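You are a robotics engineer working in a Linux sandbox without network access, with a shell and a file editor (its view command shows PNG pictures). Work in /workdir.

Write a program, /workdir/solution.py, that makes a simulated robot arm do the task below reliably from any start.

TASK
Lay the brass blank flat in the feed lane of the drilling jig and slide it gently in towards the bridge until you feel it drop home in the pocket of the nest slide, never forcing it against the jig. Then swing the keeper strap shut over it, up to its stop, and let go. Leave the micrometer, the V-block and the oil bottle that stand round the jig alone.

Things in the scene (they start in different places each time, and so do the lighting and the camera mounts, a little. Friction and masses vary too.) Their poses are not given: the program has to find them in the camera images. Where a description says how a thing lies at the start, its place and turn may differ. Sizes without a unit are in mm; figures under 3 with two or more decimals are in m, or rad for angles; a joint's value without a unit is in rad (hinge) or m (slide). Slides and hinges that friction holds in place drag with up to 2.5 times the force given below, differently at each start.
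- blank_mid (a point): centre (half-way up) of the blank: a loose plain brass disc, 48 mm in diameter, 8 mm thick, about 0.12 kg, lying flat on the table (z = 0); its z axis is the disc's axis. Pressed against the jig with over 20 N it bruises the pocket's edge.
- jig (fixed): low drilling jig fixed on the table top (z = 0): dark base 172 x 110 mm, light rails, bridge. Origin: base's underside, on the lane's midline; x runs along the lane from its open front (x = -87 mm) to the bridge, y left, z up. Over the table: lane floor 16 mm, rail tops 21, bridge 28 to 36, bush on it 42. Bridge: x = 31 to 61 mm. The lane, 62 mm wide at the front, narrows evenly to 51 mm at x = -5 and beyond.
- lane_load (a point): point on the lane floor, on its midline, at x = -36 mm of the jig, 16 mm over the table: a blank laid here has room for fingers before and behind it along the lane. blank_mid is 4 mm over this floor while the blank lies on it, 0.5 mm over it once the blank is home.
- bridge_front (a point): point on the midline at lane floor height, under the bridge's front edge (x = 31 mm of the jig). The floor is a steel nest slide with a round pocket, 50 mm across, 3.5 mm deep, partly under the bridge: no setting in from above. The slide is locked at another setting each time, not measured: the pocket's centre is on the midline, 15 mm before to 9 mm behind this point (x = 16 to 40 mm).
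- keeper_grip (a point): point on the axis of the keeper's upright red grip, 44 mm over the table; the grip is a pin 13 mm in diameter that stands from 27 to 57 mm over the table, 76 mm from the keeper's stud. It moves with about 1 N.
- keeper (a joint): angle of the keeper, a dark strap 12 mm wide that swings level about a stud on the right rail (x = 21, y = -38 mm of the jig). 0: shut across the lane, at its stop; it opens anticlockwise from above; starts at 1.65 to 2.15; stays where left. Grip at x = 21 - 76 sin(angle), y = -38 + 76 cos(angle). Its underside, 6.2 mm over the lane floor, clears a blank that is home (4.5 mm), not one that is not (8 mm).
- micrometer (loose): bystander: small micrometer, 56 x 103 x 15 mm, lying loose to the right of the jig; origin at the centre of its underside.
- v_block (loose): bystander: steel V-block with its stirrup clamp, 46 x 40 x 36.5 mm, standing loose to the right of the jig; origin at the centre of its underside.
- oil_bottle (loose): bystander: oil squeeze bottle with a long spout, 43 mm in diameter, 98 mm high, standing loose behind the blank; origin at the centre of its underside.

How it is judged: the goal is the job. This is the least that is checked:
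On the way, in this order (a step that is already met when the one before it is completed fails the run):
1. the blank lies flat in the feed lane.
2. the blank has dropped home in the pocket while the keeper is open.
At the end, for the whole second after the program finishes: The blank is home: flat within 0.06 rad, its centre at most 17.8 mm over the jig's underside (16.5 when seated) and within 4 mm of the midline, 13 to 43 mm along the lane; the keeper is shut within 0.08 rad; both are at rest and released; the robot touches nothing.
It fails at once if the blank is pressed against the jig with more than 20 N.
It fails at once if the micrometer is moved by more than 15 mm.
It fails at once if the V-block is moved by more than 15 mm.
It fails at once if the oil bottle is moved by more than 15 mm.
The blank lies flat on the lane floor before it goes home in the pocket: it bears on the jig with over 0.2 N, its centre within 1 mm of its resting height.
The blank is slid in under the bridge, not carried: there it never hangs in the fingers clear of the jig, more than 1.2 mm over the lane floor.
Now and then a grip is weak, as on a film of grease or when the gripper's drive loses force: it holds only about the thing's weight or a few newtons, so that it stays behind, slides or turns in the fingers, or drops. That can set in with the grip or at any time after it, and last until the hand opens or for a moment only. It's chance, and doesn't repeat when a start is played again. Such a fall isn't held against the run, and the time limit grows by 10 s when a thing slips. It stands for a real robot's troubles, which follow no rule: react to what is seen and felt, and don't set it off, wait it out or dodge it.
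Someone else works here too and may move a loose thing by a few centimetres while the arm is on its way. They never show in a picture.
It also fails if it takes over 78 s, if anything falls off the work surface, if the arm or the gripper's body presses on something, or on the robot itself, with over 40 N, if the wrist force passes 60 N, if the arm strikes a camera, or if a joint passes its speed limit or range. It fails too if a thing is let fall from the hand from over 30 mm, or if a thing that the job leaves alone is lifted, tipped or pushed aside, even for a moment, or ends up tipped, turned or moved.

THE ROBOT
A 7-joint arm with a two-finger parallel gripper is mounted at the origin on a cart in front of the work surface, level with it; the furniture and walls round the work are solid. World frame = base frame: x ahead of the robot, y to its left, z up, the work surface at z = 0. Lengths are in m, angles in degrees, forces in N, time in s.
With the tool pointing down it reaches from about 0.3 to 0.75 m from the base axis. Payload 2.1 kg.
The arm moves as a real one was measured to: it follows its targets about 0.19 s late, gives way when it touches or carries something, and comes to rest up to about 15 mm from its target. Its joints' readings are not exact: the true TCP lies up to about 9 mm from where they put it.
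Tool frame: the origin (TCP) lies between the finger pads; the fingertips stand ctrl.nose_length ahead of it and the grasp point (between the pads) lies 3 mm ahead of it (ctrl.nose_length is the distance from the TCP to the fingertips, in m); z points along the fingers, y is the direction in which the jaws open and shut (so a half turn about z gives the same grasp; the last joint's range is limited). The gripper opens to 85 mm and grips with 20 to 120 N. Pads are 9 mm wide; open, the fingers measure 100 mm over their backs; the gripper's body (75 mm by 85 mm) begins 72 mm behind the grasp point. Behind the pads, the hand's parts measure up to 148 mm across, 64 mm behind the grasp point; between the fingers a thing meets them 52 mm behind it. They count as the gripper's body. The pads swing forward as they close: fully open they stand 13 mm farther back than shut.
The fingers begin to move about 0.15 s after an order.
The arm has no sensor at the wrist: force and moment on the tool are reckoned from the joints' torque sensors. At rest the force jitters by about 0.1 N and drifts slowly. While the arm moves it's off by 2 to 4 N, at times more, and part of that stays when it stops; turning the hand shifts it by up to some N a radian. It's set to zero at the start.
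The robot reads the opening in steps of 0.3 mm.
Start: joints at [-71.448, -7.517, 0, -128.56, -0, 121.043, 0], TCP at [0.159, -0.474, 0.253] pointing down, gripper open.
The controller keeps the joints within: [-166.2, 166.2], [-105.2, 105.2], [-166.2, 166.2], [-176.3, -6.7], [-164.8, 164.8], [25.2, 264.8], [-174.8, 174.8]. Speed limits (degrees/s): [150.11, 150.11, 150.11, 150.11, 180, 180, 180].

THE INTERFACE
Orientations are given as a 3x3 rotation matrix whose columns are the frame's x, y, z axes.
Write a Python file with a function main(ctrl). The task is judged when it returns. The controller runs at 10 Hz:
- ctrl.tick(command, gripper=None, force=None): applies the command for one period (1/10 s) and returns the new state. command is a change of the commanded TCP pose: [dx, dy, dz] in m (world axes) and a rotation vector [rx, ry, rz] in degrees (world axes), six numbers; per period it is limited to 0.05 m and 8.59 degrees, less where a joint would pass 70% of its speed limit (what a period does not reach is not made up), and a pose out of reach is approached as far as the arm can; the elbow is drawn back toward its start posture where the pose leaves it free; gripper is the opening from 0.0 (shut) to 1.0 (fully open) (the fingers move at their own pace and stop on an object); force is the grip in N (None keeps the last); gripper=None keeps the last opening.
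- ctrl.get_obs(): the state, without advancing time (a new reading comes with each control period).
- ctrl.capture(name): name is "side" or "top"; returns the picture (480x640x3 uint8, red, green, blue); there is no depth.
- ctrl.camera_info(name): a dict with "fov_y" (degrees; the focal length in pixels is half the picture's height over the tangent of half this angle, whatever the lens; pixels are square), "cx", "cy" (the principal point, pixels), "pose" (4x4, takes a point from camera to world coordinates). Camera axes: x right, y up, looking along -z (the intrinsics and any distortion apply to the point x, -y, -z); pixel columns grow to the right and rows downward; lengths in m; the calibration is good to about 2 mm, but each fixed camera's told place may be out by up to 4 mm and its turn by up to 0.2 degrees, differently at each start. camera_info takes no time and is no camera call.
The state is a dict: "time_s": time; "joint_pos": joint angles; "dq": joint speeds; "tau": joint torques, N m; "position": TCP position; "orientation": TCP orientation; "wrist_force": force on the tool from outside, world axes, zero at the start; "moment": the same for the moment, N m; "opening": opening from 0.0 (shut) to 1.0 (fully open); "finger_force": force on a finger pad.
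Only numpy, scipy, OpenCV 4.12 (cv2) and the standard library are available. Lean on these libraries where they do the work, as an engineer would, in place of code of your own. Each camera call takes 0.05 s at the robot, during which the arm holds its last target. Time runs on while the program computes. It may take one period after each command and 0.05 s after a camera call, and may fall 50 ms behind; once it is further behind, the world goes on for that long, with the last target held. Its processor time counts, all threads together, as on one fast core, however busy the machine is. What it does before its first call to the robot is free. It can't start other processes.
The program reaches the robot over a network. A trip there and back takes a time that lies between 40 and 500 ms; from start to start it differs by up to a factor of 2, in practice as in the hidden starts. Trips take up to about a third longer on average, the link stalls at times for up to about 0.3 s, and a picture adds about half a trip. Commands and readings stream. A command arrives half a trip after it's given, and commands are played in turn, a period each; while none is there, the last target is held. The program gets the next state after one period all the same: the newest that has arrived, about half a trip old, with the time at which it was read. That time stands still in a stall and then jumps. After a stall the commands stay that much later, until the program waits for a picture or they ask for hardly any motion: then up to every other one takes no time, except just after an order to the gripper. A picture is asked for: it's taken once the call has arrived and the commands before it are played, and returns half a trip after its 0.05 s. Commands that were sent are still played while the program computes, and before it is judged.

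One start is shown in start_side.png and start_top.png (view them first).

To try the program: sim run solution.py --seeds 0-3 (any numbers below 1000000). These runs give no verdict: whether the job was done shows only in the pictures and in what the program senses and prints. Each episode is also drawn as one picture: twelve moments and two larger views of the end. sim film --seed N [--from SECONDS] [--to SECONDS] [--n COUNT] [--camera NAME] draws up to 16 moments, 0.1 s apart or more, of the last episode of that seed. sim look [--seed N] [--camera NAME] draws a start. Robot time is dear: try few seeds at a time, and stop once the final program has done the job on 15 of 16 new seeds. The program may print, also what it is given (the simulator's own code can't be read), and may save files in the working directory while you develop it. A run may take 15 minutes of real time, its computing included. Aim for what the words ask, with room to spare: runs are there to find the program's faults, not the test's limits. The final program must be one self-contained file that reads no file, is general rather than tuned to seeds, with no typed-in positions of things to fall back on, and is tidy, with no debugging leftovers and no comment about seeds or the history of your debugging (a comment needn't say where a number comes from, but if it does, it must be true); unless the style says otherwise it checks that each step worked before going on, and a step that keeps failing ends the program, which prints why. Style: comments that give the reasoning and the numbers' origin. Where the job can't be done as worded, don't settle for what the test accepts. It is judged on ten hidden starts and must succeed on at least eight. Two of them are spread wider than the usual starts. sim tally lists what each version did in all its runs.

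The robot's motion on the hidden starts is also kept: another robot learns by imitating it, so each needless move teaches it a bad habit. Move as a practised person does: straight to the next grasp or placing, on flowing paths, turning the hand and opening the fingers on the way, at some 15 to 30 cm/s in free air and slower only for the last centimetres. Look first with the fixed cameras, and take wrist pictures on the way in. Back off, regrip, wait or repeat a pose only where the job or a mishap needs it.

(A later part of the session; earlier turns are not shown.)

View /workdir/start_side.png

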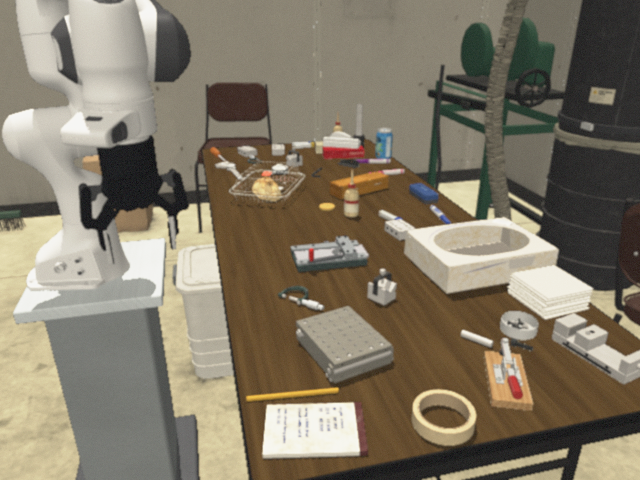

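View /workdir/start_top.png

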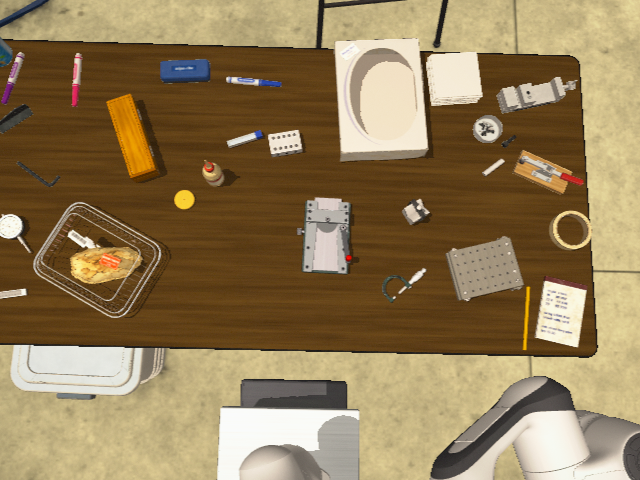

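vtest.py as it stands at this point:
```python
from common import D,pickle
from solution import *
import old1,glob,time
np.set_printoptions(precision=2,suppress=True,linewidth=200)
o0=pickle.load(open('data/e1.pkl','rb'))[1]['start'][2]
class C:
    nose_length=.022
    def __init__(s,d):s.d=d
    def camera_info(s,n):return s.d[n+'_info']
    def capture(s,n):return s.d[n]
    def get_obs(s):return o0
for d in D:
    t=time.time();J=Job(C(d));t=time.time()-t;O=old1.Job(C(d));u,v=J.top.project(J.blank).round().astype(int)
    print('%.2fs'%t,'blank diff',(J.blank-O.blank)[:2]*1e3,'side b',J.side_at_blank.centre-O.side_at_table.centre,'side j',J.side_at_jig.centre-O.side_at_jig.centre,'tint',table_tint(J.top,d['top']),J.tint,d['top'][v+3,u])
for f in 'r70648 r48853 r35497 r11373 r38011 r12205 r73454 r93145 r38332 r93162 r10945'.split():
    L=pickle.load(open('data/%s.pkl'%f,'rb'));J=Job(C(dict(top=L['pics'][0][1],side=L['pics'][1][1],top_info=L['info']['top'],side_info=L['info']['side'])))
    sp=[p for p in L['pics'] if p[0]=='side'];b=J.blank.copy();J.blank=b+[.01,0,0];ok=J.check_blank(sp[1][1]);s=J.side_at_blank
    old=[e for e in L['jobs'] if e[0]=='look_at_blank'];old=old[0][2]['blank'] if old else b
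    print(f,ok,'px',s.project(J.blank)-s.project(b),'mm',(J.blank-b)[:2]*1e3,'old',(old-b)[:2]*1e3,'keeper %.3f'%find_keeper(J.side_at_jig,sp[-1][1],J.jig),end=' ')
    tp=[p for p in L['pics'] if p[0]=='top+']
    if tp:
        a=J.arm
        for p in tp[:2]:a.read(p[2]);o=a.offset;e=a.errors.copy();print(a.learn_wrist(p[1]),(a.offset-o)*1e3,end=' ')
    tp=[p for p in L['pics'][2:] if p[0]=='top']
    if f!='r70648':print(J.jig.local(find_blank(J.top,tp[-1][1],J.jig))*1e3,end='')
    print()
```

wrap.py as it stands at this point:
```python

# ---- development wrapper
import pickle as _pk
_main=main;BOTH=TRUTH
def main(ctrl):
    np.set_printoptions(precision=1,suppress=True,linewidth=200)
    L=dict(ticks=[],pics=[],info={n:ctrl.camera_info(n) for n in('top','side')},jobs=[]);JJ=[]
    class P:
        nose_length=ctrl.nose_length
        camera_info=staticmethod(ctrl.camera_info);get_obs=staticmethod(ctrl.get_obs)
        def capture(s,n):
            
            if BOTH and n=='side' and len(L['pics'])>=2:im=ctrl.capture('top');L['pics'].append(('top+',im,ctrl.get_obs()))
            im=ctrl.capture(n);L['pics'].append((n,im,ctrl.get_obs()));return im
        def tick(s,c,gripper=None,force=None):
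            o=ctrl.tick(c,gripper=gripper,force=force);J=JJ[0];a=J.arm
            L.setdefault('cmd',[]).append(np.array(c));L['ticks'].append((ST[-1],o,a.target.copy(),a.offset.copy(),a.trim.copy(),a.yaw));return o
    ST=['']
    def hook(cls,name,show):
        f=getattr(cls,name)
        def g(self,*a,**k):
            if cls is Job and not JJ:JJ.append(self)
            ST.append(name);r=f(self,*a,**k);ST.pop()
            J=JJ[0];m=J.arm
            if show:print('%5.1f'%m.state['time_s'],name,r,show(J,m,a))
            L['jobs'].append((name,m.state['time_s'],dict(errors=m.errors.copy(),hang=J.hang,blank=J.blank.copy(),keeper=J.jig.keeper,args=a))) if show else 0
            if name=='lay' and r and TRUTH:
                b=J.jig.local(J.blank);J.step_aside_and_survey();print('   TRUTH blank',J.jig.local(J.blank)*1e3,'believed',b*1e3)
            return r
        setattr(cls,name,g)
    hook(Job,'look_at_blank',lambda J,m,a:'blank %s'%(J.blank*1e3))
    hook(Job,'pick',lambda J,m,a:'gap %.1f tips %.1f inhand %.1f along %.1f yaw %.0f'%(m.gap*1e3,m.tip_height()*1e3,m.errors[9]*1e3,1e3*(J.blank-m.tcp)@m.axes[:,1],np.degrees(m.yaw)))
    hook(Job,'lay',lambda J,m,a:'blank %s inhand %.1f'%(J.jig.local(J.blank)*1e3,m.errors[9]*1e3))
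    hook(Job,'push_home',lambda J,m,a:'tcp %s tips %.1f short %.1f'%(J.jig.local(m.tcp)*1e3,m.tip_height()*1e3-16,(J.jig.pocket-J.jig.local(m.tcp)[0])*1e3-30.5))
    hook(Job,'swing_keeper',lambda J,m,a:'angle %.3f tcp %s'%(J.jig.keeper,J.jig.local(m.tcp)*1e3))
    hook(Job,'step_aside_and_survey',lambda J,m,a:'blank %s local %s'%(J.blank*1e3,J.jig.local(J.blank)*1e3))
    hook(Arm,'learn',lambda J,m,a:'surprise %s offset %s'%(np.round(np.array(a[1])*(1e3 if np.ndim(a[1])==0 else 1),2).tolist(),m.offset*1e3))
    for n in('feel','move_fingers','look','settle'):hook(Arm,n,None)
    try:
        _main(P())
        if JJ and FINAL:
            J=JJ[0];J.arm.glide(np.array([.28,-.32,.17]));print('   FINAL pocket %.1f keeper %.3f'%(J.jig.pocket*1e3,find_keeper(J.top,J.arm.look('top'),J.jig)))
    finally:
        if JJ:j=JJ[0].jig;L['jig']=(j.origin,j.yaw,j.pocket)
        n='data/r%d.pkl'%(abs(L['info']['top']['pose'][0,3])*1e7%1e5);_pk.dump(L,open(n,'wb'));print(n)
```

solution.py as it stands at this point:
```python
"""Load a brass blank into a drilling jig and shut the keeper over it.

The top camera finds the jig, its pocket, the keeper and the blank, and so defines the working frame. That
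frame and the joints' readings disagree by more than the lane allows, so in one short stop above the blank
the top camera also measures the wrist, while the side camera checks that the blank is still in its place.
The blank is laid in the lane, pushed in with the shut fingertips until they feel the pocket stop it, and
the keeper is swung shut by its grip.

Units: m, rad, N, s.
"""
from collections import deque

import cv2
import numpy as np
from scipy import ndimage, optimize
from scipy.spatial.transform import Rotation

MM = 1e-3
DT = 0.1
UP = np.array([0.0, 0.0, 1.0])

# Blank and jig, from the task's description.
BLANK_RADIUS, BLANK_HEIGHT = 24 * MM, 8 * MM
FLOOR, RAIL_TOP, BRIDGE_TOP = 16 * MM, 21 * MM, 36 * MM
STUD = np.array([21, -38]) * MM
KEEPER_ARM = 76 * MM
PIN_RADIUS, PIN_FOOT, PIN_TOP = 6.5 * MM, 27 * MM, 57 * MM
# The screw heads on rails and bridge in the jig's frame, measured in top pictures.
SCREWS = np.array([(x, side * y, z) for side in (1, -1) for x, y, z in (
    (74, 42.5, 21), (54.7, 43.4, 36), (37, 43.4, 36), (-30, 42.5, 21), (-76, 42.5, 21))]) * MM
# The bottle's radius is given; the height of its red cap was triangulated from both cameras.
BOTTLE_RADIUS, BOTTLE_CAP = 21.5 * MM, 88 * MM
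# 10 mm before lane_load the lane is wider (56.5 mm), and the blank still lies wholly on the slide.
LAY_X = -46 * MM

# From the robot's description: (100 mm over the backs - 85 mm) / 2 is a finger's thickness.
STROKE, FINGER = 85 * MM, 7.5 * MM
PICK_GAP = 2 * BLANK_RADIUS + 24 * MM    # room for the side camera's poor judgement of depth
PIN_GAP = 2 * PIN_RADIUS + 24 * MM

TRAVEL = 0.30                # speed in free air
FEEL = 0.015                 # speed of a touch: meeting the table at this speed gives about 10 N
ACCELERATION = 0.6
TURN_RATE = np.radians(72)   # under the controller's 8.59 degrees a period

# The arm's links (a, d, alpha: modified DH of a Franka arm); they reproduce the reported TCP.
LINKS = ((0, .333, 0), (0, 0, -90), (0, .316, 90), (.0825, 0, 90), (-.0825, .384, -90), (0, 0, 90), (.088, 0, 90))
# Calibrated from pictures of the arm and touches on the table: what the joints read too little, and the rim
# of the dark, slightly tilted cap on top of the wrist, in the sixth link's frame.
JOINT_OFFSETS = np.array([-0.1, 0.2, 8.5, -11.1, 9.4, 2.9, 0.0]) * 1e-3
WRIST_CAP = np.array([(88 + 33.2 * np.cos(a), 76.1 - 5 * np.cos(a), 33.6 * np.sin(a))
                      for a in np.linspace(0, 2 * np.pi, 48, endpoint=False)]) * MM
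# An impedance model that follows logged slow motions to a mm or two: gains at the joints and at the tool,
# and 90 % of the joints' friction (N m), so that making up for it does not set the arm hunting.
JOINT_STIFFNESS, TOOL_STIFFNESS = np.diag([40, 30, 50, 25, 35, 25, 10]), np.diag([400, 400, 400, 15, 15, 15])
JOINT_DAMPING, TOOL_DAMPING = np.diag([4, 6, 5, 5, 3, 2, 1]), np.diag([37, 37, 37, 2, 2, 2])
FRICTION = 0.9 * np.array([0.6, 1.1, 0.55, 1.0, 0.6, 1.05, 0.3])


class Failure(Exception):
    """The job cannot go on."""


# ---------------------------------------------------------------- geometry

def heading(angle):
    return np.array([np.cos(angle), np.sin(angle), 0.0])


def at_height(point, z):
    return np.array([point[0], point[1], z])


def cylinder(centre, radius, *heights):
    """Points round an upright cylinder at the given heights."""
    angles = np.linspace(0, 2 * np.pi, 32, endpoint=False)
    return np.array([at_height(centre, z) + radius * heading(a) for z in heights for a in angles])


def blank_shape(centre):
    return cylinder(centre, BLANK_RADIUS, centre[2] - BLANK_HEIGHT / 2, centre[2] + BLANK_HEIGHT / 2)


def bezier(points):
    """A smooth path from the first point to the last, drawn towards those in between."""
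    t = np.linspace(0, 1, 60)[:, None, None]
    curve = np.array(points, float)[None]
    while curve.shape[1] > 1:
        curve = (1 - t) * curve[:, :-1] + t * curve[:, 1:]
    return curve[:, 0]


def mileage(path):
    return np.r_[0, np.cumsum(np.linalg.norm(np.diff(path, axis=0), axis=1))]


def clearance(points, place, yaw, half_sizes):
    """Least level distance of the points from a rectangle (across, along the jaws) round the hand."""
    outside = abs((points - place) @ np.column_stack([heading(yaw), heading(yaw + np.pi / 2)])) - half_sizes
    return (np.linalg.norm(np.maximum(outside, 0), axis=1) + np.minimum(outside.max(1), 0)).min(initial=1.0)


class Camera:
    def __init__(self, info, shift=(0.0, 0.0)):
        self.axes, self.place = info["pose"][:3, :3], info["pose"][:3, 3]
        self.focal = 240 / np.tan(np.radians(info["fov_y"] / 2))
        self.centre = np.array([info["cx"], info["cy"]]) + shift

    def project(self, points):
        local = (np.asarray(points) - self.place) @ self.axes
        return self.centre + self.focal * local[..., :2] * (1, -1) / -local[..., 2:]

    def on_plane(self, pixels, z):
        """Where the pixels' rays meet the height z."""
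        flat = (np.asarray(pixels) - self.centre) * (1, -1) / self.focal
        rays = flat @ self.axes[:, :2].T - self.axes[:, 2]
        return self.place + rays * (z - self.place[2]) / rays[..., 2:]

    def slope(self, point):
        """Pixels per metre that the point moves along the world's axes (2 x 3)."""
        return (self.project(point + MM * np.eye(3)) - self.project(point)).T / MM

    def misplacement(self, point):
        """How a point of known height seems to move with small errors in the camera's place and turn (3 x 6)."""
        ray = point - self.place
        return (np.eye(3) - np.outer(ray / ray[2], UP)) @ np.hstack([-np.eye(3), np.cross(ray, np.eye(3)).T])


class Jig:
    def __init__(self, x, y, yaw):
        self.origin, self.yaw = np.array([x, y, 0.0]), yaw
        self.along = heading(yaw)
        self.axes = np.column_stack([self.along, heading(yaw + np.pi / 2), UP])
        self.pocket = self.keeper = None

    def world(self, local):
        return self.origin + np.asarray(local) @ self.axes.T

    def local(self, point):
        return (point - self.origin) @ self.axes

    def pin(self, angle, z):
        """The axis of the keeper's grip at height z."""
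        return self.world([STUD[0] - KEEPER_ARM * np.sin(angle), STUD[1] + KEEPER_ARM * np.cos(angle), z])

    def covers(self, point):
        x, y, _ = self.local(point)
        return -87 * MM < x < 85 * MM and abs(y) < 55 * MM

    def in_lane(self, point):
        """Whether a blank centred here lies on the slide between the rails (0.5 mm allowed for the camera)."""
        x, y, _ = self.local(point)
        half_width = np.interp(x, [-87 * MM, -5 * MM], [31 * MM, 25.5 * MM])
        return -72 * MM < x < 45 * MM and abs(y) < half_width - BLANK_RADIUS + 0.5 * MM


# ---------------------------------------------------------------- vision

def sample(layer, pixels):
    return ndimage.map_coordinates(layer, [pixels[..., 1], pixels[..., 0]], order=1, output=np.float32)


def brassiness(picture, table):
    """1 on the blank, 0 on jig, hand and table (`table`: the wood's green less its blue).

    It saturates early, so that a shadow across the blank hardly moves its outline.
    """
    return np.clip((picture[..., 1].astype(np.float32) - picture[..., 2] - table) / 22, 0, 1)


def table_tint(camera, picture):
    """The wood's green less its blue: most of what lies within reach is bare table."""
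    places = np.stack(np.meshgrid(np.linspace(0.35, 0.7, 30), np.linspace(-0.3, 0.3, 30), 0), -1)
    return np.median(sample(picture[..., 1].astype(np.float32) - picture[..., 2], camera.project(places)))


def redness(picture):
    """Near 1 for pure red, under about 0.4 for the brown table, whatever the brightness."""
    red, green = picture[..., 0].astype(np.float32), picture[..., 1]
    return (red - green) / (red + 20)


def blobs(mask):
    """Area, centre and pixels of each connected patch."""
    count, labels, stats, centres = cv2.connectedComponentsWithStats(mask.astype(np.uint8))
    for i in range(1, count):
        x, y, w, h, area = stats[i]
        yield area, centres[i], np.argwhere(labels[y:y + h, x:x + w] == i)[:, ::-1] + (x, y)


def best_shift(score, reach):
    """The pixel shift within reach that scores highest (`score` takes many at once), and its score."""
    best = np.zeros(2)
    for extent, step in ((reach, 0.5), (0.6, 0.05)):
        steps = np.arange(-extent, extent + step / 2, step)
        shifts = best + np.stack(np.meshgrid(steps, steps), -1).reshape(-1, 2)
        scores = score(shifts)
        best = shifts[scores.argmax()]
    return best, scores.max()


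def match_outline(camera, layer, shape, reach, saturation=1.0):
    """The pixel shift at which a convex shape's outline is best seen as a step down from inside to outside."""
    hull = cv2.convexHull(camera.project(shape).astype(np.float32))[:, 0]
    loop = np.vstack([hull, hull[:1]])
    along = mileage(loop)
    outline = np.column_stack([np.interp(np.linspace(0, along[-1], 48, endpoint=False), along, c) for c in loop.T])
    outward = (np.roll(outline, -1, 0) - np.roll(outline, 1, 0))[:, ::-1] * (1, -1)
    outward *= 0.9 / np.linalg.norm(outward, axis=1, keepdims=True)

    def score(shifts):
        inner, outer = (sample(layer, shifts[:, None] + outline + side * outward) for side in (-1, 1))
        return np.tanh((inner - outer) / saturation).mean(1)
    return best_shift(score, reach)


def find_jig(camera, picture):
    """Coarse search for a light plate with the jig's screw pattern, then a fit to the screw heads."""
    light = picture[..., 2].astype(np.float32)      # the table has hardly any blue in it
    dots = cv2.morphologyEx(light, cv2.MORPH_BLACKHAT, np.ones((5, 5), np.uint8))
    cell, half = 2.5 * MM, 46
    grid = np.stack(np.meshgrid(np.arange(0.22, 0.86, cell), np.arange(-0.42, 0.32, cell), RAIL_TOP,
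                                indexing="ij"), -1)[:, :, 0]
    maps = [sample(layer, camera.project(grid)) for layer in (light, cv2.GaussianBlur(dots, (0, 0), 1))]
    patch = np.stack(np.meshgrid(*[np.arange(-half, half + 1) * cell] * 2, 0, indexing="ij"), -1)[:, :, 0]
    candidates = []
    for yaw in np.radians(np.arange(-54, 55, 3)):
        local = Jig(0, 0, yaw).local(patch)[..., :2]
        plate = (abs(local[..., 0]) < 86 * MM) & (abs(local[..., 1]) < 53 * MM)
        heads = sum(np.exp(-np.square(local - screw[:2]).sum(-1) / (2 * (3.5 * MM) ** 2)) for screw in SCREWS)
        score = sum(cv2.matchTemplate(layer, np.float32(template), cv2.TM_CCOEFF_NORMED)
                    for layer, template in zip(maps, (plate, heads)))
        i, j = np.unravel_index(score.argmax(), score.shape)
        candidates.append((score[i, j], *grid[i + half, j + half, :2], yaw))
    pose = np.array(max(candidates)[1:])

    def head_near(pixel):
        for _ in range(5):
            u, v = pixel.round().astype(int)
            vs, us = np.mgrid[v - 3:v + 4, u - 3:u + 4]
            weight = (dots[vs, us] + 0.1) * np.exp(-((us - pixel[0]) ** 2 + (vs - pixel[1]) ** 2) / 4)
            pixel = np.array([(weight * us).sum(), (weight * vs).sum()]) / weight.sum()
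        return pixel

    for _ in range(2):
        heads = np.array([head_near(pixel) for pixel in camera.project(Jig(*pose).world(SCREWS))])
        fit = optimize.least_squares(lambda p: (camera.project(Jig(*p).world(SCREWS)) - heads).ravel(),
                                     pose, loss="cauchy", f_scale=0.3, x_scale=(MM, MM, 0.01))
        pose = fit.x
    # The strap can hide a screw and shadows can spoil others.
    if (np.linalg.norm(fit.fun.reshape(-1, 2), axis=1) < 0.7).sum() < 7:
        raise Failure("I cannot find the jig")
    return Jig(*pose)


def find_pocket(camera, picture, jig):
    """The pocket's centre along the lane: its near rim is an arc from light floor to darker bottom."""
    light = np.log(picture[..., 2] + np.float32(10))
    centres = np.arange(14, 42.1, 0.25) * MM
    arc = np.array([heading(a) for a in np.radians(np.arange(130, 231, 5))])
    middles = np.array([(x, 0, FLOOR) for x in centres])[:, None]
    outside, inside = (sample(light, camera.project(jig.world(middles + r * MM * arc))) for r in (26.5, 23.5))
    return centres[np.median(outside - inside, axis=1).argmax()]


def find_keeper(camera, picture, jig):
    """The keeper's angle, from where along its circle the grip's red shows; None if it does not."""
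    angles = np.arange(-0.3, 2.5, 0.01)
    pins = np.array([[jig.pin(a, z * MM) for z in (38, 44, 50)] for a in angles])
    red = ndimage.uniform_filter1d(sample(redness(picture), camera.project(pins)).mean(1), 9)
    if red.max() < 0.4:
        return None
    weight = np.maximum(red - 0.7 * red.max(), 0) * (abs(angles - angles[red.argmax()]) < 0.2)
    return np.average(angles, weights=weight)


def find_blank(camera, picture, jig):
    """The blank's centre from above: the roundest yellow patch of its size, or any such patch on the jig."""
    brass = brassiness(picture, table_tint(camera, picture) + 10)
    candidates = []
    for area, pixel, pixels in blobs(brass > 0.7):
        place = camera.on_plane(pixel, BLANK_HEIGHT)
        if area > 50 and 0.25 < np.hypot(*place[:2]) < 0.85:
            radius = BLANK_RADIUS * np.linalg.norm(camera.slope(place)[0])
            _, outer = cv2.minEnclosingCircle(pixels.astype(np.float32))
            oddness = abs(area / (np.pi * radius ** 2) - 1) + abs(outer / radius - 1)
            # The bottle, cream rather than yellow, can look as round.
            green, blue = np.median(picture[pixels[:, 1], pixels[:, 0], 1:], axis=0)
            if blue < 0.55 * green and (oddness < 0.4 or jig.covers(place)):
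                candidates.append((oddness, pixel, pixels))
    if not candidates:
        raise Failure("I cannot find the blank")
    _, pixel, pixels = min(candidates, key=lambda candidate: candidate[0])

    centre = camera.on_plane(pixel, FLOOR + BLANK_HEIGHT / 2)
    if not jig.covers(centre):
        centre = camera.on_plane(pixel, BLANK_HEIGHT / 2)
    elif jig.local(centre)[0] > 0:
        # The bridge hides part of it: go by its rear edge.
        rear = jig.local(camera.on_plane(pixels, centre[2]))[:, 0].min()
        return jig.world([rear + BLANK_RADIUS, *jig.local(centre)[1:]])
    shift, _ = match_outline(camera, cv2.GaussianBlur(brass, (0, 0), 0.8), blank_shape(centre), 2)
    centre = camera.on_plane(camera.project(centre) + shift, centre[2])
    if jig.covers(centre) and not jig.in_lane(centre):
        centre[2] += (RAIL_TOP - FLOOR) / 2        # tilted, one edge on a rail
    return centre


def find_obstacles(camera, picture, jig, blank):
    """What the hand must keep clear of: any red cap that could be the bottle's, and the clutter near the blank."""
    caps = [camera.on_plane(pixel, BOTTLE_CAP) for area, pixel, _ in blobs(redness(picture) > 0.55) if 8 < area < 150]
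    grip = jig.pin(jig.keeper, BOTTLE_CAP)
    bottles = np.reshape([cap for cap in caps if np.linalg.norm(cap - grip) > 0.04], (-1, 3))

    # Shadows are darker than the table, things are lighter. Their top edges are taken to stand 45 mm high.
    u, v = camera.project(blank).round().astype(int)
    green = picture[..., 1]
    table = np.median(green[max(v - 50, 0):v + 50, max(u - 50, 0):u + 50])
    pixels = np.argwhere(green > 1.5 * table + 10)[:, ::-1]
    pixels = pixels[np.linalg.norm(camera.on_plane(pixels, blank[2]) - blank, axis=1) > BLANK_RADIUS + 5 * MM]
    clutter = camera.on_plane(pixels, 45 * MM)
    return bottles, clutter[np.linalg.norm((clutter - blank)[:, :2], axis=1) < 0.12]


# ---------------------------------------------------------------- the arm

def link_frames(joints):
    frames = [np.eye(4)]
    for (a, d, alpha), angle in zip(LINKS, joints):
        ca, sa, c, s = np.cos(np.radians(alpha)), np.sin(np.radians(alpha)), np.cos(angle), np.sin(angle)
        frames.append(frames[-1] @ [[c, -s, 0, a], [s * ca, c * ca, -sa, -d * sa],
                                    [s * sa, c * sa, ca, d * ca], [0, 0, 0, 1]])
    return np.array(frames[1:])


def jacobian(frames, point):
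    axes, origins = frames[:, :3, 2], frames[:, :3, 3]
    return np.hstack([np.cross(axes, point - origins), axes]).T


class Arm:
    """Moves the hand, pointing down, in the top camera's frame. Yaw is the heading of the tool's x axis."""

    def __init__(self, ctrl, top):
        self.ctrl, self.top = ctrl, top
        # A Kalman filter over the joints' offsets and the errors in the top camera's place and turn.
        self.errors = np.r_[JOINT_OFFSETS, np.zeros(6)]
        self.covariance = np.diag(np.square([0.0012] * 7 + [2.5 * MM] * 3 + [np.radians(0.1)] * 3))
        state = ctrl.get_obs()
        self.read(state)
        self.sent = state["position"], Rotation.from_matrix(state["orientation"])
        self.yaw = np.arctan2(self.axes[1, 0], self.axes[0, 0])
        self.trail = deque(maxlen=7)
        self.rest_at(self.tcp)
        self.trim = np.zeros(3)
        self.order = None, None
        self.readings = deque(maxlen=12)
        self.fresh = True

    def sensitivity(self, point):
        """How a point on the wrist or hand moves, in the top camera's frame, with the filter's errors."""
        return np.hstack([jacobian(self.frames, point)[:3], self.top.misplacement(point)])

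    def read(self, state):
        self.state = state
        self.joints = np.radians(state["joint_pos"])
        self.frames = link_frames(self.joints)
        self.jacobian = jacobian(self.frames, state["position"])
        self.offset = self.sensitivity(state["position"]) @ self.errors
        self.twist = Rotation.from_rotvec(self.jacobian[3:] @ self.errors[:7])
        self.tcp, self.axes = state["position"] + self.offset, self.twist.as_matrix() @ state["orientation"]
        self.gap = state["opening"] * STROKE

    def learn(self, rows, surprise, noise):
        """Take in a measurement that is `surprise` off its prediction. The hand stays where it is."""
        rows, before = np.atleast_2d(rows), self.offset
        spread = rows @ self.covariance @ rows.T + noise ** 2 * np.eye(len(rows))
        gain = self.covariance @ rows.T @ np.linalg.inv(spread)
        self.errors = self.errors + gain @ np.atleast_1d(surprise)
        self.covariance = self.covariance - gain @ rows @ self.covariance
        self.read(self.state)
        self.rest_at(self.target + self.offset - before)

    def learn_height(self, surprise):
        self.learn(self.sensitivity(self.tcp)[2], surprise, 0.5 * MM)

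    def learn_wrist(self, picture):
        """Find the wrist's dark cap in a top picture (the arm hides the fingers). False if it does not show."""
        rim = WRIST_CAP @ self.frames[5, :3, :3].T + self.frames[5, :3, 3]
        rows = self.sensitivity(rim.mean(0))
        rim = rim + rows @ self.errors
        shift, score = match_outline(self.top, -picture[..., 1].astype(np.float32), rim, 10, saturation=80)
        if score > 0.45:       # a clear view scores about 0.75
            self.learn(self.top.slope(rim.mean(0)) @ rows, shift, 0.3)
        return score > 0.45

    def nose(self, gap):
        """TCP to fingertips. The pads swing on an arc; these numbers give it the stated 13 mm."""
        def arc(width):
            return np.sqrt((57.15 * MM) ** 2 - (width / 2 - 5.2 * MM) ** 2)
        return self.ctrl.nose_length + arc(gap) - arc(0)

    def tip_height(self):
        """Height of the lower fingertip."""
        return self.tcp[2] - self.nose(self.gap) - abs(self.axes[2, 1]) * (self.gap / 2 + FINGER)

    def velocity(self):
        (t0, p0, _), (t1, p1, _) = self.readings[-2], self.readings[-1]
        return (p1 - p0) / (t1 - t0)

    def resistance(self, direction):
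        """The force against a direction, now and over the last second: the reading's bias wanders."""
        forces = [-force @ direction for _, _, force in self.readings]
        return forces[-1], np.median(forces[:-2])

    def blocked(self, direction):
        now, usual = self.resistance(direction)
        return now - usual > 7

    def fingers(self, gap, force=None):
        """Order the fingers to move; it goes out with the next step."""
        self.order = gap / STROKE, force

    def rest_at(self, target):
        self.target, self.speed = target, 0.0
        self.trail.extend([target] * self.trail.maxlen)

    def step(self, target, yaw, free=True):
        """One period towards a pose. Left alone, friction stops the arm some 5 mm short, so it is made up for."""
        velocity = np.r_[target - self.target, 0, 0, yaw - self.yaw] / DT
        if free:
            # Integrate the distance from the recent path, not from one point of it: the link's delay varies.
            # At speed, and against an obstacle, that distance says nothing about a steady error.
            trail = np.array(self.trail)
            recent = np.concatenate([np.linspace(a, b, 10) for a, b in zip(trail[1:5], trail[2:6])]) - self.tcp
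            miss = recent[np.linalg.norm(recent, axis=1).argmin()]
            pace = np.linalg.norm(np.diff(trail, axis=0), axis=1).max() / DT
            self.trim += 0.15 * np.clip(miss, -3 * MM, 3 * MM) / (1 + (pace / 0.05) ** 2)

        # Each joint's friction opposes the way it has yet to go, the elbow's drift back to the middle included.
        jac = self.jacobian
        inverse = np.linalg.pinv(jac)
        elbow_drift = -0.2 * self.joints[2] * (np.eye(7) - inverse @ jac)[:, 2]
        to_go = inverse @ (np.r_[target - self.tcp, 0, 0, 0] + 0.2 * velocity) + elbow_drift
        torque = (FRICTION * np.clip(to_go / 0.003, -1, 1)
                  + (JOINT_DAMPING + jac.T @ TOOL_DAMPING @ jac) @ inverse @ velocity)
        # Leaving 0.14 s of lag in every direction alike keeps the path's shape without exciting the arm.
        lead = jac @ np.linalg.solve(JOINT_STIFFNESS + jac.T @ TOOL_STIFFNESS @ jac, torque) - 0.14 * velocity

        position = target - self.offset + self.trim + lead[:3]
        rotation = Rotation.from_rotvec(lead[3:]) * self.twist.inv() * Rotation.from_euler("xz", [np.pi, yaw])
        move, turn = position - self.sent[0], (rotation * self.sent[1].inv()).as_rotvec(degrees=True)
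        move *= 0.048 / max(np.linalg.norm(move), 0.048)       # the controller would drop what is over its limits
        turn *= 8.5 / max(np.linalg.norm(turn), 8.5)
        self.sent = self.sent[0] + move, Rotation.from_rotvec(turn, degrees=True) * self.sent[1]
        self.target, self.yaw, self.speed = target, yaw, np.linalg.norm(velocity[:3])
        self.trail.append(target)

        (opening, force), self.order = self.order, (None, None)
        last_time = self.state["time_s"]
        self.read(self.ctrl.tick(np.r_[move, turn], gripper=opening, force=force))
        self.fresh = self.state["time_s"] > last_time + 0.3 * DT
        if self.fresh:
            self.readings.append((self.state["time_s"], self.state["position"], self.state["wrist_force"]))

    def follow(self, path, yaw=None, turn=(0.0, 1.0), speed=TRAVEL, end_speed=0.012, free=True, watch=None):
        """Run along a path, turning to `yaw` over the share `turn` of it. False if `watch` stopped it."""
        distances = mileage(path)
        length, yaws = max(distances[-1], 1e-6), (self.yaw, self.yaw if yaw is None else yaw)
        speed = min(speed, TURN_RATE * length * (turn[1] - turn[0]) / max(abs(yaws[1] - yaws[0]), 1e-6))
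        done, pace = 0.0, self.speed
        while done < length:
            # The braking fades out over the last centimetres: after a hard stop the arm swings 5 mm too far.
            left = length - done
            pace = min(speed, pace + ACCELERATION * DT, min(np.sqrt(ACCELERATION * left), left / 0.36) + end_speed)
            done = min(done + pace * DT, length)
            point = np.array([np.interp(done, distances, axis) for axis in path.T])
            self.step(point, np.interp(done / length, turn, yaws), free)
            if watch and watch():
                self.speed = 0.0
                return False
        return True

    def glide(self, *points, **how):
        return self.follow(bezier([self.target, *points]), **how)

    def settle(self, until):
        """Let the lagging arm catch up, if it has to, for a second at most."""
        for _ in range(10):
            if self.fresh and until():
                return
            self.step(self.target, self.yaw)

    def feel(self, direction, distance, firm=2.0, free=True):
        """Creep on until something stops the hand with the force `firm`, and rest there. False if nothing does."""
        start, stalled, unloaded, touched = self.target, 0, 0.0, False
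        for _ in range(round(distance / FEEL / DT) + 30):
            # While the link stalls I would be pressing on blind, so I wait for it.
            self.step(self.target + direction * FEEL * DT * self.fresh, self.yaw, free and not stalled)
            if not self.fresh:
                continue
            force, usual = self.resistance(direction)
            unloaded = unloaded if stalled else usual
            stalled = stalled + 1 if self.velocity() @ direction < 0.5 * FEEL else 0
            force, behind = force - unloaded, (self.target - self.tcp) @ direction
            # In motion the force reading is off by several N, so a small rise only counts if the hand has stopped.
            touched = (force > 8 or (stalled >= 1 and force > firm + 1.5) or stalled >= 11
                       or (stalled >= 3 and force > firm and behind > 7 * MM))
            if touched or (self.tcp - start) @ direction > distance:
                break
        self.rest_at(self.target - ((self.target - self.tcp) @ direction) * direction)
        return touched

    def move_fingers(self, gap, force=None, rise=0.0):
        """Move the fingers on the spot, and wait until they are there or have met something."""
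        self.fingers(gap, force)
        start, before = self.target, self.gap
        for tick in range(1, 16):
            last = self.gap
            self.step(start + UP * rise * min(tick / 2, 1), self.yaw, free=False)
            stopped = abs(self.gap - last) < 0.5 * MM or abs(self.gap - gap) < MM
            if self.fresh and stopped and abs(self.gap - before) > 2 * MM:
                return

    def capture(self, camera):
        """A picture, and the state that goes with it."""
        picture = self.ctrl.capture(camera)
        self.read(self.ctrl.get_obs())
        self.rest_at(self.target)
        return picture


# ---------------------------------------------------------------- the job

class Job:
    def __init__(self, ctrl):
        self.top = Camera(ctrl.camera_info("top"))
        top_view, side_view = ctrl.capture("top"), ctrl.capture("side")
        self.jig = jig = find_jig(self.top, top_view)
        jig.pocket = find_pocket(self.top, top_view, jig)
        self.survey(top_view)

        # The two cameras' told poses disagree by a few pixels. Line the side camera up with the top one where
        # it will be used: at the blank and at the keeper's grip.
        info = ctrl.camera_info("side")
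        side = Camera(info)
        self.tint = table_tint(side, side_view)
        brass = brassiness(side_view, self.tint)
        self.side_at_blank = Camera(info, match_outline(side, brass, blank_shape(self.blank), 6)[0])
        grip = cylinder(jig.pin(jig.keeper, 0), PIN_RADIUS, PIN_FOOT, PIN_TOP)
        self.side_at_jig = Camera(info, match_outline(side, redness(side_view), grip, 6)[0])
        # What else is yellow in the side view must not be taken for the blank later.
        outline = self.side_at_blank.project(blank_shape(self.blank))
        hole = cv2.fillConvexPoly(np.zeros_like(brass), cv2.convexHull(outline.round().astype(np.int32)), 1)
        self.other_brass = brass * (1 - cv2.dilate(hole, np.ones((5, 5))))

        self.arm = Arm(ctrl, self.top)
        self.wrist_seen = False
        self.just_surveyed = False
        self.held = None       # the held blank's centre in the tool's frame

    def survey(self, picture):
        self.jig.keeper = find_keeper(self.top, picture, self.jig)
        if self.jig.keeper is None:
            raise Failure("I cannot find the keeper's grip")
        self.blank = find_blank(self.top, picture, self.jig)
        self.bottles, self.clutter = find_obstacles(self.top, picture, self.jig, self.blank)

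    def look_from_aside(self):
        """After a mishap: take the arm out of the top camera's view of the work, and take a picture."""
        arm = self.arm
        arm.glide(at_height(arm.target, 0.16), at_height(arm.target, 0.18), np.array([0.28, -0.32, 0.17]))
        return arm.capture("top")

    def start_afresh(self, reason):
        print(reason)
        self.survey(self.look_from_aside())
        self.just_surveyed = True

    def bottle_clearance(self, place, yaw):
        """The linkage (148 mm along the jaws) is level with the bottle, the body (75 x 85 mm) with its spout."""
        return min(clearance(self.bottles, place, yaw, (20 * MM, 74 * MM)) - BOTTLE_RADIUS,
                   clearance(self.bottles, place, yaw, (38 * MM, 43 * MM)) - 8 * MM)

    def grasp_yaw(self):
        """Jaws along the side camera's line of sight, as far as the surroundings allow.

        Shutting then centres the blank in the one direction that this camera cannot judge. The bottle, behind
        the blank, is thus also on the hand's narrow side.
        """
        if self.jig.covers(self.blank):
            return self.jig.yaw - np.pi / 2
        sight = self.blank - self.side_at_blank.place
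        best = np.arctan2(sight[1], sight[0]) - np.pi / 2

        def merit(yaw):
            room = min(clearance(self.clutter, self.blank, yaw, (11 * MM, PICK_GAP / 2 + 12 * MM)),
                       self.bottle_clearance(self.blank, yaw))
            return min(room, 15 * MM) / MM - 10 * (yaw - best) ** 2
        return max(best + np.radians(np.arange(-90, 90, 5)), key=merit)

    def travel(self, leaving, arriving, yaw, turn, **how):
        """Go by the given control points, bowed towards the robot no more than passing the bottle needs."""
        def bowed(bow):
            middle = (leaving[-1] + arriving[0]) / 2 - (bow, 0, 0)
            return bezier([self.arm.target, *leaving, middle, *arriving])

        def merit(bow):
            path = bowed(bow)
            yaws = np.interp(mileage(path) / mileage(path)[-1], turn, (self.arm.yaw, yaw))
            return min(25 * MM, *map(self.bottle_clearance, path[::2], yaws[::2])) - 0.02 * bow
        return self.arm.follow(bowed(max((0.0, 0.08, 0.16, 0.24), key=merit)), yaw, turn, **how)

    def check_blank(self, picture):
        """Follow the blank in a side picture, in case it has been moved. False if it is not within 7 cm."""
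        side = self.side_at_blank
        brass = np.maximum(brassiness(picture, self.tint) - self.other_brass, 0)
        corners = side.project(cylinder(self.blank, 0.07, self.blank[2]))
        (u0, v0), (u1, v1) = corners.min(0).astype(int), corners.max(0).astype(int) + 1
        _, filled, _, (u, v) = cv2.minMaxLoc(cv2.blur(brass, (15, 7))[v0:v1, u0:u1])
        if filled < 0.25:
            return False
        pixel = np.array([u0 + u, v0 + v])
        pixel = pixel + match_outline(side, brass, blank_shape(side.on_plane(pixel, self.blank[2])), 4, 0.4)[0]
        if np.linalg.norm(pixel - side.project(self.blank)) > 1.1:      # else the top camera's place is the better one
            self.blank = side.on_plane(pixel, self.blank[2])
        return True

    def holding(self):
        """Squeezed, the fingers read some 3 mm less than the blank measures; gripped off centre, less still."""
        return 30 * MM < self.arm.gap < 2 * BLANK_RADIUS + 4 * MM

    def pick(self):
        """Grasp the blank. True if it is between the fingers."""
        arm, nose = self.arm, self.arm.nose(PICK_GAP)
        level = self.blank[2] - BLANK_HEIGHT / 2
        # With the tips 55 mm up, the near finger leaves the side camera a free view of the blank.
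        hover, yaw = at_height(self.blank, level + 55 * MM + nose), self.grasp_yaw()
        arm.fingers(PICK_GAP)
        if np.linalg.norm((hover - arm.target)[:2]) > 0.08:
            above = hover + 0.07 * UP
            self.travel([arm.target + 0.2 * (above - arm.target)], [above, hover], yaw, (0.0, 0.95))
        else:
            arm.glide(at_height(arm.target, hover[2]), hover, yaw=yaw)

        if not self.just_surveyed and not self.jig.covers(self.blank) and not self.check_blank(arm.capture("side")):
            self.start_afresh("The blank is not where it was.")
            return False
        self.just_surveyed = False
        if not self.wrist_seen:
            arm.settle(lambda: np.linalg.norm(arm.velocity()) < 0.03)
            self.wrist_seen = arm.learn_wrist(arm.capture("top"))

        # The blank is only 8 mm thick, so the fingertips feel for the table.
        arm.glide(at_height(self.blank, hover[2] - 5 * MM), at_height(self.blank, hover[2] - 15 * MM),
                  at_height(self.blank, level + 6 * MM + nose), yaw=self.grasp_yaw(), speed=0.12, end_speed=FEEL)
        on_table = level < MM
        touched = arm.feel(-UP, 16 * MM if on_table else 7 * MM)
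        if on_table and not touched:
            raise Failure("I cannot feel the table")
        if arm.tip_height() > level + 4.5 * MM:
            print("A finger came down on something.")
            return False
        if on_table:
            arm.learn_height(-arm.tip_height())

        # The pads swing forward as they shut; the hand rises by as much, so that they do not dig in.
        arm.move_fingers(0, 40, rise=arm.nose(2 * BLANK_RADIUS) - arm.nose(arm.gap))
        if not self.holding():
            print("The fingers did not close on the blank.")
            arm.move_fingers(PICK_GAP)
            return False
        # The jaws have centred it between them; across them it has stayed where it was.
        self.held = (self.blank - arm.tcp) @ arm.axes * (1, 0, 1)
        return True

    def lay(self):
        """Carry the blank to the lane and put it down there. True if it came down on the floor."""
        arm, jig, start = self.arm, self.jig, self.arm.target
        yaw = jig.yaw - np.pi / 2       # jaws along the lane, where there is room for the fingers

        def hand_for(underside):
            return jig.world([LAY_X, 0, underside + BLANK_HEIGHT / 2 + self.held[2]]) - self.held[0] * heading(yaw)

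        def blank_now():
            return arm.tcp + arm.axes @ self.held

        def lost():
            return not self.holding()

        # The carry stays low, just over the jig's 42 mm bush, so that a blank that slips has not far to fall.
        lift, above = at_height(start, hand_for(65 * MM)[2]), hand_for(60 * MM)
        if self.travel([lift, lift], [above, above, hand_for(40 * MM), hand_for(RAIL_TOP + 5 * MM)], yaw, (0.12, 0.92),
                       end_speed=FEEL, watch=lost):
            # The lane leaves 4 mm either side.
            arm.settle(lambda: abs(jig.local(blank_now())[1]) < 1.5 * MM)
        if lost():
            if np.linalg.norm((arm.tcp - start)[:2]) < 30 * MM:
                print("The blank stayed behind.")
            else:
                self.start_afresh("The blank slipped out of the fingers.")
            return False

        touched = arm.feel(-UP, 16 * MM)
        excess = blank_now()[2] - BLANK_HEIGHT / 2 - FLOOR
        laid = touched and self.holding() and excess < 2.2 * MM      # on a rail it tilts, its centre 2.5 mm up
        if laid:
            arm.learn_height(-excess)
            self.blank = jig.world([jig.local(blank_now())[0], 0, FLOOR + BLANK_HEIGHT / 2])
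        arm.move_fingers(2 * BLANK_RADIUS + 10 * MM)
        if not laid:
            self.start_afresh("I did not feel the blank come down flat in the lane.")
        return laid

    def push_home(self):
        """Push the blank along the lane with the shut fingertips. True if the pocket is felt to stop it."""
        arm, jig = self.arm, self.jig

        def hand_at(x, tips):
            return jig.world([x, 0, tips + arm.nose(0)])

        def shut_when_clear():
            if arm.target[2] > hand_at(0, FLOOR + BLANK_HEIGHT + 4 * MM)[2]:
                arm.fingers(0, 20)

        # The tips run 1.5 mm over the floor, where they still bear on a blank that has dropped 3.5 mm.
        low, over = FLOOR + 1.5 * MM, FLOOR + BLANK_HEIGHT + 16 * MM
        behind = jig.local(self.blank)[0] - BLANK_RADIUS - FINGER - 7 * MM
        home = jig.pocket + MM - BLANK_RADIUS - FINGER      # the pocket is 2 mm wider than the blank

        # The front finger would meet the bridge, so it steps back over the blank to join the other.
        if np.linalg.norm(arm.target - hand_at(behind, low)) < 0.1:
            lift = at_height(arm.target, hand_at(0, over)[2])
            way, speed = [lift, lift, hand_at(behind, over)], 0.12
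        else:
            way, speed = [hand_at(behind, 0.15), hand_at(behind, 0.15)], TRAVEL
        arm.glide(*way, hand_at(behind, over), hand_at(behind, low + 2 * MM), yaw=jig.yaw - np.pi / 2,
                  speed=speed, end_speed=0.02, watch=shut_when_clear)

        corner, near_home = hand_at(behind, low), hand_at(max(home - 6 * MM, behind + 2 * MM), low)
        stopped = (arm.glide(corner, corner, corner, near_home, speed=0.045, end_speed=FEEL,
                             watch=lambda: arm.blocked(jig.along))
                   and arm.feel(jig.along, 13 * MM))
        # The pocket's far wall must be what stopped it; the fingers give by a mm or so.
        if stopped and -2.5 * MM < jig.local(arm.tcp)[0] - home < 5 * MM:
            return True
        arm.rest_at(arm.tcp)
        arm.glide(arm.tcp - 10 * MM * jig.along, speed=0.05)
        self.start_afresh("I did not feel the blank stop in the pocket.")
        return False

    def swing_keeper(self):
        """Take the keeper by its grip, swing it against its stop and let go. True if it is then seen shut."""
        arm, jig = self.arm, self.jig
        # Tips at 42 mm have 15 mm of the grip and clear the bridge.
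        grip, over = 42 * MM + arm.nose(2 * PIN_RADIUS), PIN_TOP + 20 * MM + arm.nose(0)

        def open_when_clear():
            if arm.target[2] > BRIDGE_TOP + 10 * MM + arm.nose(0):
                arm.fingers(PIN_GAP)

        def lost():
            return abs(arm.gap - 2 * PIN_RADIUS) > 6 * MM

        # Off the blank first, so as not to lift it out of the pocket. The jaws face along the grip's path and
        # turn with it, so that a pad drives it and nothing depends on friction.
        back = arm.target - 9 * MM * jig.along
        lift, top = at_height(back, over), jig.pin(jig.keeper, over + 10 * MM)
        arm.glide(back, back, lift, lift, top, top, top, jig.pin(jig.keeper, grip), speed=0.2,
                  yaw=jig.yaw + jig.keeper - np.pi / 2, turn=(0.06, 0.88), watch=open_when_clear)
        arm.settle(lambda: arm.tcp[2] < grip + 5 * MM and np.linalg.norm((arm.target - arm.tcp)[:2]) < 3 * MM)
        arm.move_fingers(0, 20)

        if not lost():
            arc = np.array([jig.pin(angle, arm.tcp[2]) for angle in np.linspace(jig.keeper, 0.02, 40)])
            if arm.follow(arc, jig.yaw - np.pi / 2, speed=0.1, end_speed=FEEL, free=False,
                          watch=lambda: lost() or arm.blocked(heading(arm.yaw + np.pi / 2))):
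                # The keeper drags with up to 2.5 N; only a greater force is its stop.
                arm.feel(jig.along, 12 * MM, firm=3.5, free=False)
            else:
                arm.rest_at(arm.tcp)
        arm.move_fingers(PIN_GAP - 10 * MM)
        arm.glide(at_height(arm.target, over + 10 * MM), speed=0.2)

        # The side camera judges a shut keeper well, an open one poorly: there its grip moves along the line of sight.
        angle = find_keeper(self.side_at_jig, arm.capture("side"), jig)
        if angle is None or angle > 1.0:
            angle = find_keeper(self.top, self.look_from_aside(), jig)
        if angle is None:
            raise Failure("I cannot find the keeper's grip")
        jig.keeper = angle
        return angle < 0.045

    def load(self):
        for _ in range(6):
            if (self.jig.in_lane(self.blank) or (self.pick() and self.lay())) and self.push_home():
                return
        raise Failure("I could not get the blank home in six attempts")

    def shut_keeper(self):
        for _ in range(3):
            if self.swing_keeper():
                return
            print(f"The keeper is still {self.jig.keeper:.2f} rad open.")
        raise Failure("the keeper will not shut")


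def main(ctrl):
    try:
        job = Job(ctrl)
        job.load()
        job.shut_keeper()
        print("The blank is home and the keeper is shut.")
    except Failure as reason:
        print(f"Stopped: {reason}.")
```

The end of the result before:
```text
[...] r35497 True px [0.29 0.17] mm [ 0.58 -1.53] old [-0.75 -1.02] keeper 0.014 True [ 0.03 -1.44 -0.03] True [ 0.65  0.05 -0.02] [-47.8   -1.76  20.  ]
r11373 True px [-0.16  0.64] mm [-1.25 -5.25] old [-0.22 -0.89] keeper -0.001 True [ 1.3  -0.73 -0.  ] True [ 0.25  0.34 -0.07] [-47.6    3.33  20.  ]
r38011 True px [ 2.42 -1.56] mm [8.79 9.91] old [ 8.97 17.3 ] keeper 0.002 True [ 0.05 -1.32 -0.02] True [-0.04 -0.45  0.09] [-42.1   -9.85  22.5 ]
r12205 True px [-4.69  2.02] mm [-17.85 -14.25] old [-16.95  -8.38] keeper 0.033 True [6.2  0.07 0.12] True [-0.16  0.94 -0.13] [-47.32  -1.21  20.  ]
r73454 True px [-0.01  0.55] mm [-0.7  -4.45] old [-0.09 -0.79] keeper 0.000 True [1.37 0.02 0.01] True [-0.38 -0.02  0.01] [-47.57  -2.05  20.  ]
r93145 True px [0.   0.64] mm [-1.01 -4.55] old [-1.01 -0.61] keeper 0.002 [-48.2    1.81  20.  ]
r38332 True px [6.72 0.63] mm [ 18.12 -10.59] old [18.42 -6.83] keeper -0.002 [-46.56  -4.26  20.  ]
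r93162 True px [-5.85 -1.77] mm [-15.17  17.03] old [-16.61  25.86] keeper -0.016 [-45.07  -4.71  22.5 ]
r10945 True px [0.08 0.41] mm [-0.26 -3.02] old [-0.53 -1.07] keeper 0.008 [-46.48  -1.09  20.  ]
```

```bash
cd /workdir; cat > v3.py <<'E'
exec(open('vtest.py').read().split("for d in D")[0])
lin=old1.linear
F={'sat':lambda p,t:brassiness(p,t),'raw':lambda p,t:np.maximum(p[...,1].astype('f')-p[...,2]-t,0),'lin':lambda p,t:np.maximum(lin(p[...,1])-lin(p[...,2])-lin(np.uint8(55+t))+lin(np.uint8(55)),0),'rb':lambda p,t:np.maximum(p[...,:2].mean(-1,dtype='f')-p[...,2]-1.4*t,0)}
Js=[]
for f in 'r70648 r48853 r35497 r11373 r73454 r93145 r10945'.split():
    L=pickle.load(open('data/%s.pkl'%f,'rb'));O=old1.Job(C(dict(top=L['pics'][0][1],side=L['pics'][1][1],top_info=L['info']['top'],side_info=L['info']['side'])));Js.append((O,[p[1] for p in L['pics'] if p[0]=='side'][:2]))
for n,sat in (('sat',.4),('sat',1),('raw',10),('raw',30),('raw',100),('lin',10),('lin',40),('rb',30),('rb',100)):
    R=np.array([[match_outline(O.side_at_table,F[n](p,table_tint(O.side_at_table,ps[0])),blank_shape(O.blank),3,sat)[0] for p in ps] for O,ps in Js]);d=R[:,1]-R[:,0]
    print(n,sat,R.mean(0).ravel(),R.std(0).ravel(),'diff',d.mean(0),abs(d).max(0))
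E
OMP_NUM_THREADS=1 python3 v3.py
```

```text
sat 0.4 [ 0.04 -0.72 -0.01 -0.33] [0.07 0.19 0.18 0.24] diff [-0.05  0.39] [0.35 0.55]
sat 1 [ 0.03 -0.79 -0.02 -0.36] [0.1  0.18 0.24 0.23] diff [-0.05  0.43] [0.65 0.6 ]
raw 10 [-0.04 -1.05  0.01 -0.31] [0.06 0.16 0.1  0.18] diff [0.04 0.74] [0.15 0.9 ]
raw 30 [-0.03 -0.91  0.   -0.34] [0.06 0.19 0.11 0.16] diff [0.03 0.57] [0.25 0.85]
raw 100 [-0.02 -0.76  0.   -0.36] [0.05 0.19 0.1  0.16] diff [0.02 0.41] [0.25 0.7 ]
lin 10 [-0.03 -1.08  0.09 -0.34] [0.05 0.12 0.2  0.23] diff [0.12 0.74] [0.6  0.95]
lin 40 [-0.03 -0.94 -0.04 -0.36] [0.04 0.18 0.19 0.17] diff [-0.01  0.58] [0.35 0.95]
rb 30 [-0.03 -0.97  0.01 -0.38] [0.06 0.18 0.14 0.17] diff [0.04 0.59] [0.25 0.75]
rb 100 [-0.01 -0.88  0.01 -0.38] [0.07 0.18 0.15 0.16] diff [0.02 0.5 ] [0.25 0.75]
```

```bash
cd /workdir; python3 - <<'E'
s=open('solution.py').read()
def rep(a,b):
    global s
    assert s.count(a)==1,a
    s=s.replace(a,b)
rep('''def blank_shape(centre):
    return cylinder(centre, BLANK_RADIUS, centre[2] - BLANK_HEIGHT / 2, centre[2] + BLANK_HEIGHT / 2)
''','''def blank_shape(centre, rim=0.0):
    """The blank's top face and `rim` of its edge. In the light, the face outshines the edge altogether."""
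    top = centre[2] + BLANK_HEIGHT / 2
    return cylinder(centre, BLANK_RADIUS, top - rim, top)
''')
rep("match_outline(side, brass, blank_shape(self.blank), 6)[0])","match_outline(side, side_view[..., 1] / 255, blank_shape(self.blank), 6)[0])")
rep("outline = self.side_at_blank.project(blank_shape(self.blank))","outline = self.side_at_blank.project(blank_shape(self.blank, BLANK_HEIGHT))")
rep('''        pixel = pixel + match_outline(side, brass, blank_shape(side.on_plane(pixel, self.blank[2])), 4, 0.4)[0]
''','''        # The hand mostly shades it; then its edge shows too, all but the dark foot.
        shape = blank_shape(side.on_plane(pixel, self.blank[2]), 5.5 * MM)
        pixel = pixel + match_outline(side, brass, shape, 4, saturation=0.4)[0]
''')
rep('''            print("A finger came down on something.")''','''            self.start_afresh("A finger came down on something.")''')
rep('''            print("The fingers did not close on the blank.")
            arm.move_fingers(PICK_GAP)
''','''            arm.move_fingers(PICK_GAP)
            self.start_afresh("The fingers did not close on the blank.")
''')
open('solution.py','w').write(s)
s=open('wrap.py').read()
a=s.index("            L['jobs']");b=s.index("    try:")
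s=s[:a]+'''            if name=='lay' and r and TRUTH:
                b=J.jig.local(m.tcp+m.axes@J.held);J.start_afresh('   (check)');print('   TRUTH blank',J.jig.local(J.blank)*1e3,'believed',b*1e3)
            return r
        setattr(cls,name,g)
    hook(Job,'check_blank',lambda J,m,a:'blank %s'%(J.blank*1e3))
    hook(Job,'pick',lambda J,m,a:'gap %.1f tips %.1f held %s yaw %.0f'%(m.gap*1e3,m.tip_height()*1e3,J.held*1e3 if J.held is not None else 0,np.degrees(m.yaw)))
    hook(Job,'lay',lambda J,m,a:'blank %s'%(J.jig.local(m.tcp+m.axes@J.held)*1e3))
    hook(Job,'push_home',lambda J,m,a:'tcp %s tips %.1f past %.1f'%(J.jig.local(m.tcp)*1e3,m.tip_height()*1e3-16,30.5-(J.jig.pocket-J.jig.local(m.tcp)[0])*1e3))
    hook(Job,'swing_keeper',lambda J,m,a:'angle %.3f'%(J.jig.keeper))
    hook(Job,'start_afresh',lambda J,m,a:'blank %s local %s'%(J.blank*1e3,J.jig.local(J.blank)*1e3))
    hook(Arm,'learn',lambda J,m,a:'surprise %s offset %s'%(np.round(np.array(a[1])*(1e3 if np.ndim(a[1])==0 else 1),2).tolist(),m.offset*1e3))
    for n in('feel','move_fingers','capture','settle'):hook(Arm,n,None)
'''+s[b:]
s=s.replace("BOTH=TRUTH","BOTH=0").replace("J.arm.glide(np.array([.28,-.32,.17]));","").replace("J.arm.look('top')","J.look_from_aside()")
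open('wrap.py','w').write(s)
E
OMP_NUM_THREADS=1 python3 vtest.py
```

```text
0.29s blank diff [0.29 0.02] side b [-0.16  0.02] side j [-0.07 -0.19] tint 41.21565 28.672174 [244 181  47]
0.29s blank diff [-0.06  0.34] side b [0.06 0.01] side j [-0.19  0.11] tint 37.70181 28.874544 [250 213  58]
0.28s blank diff [0.08 0.55] side b [0.13 0.19] side j [-0.08  0.28] tint 39.910446 30.818707 [252 236  65]
0.28s blank diff [0.13 0.29] side b [0.08 0.07] side j [-0.52 -0.39] tint 37.17463 29.143879 [250 211  59]
0.27s blank diff [0.16 0.5 ] side b [-0.03  0.05] side j [ 0.2 -0.2] tint 43.361584 29.19088 [237 224  60]
0.27s blank diff [ 0.56 -0.12] side b [-0.28  0.  ] side j [ 0.1  -0.48] tint 45.280205 31.06528 [237 233  55]
0.25s blank diff [0.53 0.41] side b [-0.14  0.02] side j [ 0.3  -0.27] tint 34.179955 28.153534 [236 216  68]
0.26s blank diff [-0.02  0.21] side b [-0.12  0.08] side j [-0.09 -0.42] tint 40.87956 30.919933 [244 231  68]
0.28s blank diff [0.25 0.33] side b [-0.08  0.12] side j [-0.01 -0.62] tint 45.09243 29.09911 [237 220  47]
0.27s blank diff [0.51 0.33] side b [-0.21  0.09] side j [-0.13  0.42] tint 39.584137 27.483929 [240 206  50]
0.27s blank diff [-0.29 -0.03] side b [0.1  0.18] side j [ 0.03 -0.73] tint 37.761837 24.099964 [251 210  49]
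0.26s blank diff [-0.    0.38] side b [-0.07  0.05] side j [ 0.37 -0.15] tint 38.22689 24.137484 [240 189  52]
r70648 True px [-0.55 -0.12] mm [-1.39  1.65] old [0. 0.] keeper -0.005 
r48853 True px [ 0.07 -0.36] mm [0.89 2.98] old [-0.56  0.12] keeper 0.002 True [-0.96 -1.83 -0.06] True [-0.07 -0.36 -0.03] [-47.01  -2.09  20.  ]
r35497 True px [ 0.38 -0.21] mm [1.4  1.37] old [-0.53 -0.41] keeper 0.014 True [ 0.03 -1.44 -0.03] True [ 0.65  0.05 -0.02] [-48.38  -1.94  20.  ]
r11373 True px [0.08 0.06] mm [ 0.17 -0.54] old [ 0.02 -0.21] keeper -0.001 True [ 1.3  -0.73 -0.  ] True [ 0.25  0.34 -0.07] [-47.83   3.29  20.  ]
r38011 True px [ 2.21 -2.1 ] mm [ 8.89 14.27] old [ 9.34 17.89] keeper 0.002 True [ 0.05 -1.32 -0.02] True [-0.04 -0.45  0.09] [-42.66  -9.62  22.5 ]
r12205 True px [-4.46  1.41] mm [-16.03  -9.24] old [-16.34  -7.51] keeper 0.033 True [6.2  0.07 0.12] True [-0.16  0.94 -0.13] [-47.53  -1.05  20.  ]
r73454 True px [-0.02  0.24] mm [-0.36 -1.94] old [0.29 0.03] keeper 0.000 True [1.37 0.02 0.01] True [-0.38 -0.02  0.01] [-47.94  -1.99  20.  ]
r93145 True px [0.1  0.24] mm [-0.09 -1.76] old [-0.29 -0.02] keeper 0.002 [-48.47   2.13  20.  ]
r38332 True px [6.52 0.3 ] mm [17.98 -7.94] old [18.79 -6.36] keeper -0.002 [-46.84  -4.08  20.  ]
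r93162 True px [-6.23 -2.46] mm [-15.7   22.72] old [-16.48  26.56] keeper -0.016 [-45.29  -4.58  20.  ]
r10945 True px [ 0.07 -0.08] mm [0.31 0.55] old [-0.16 -0.5 ] keeper 0.008 [-47.1   -0.99  20.  ]
```

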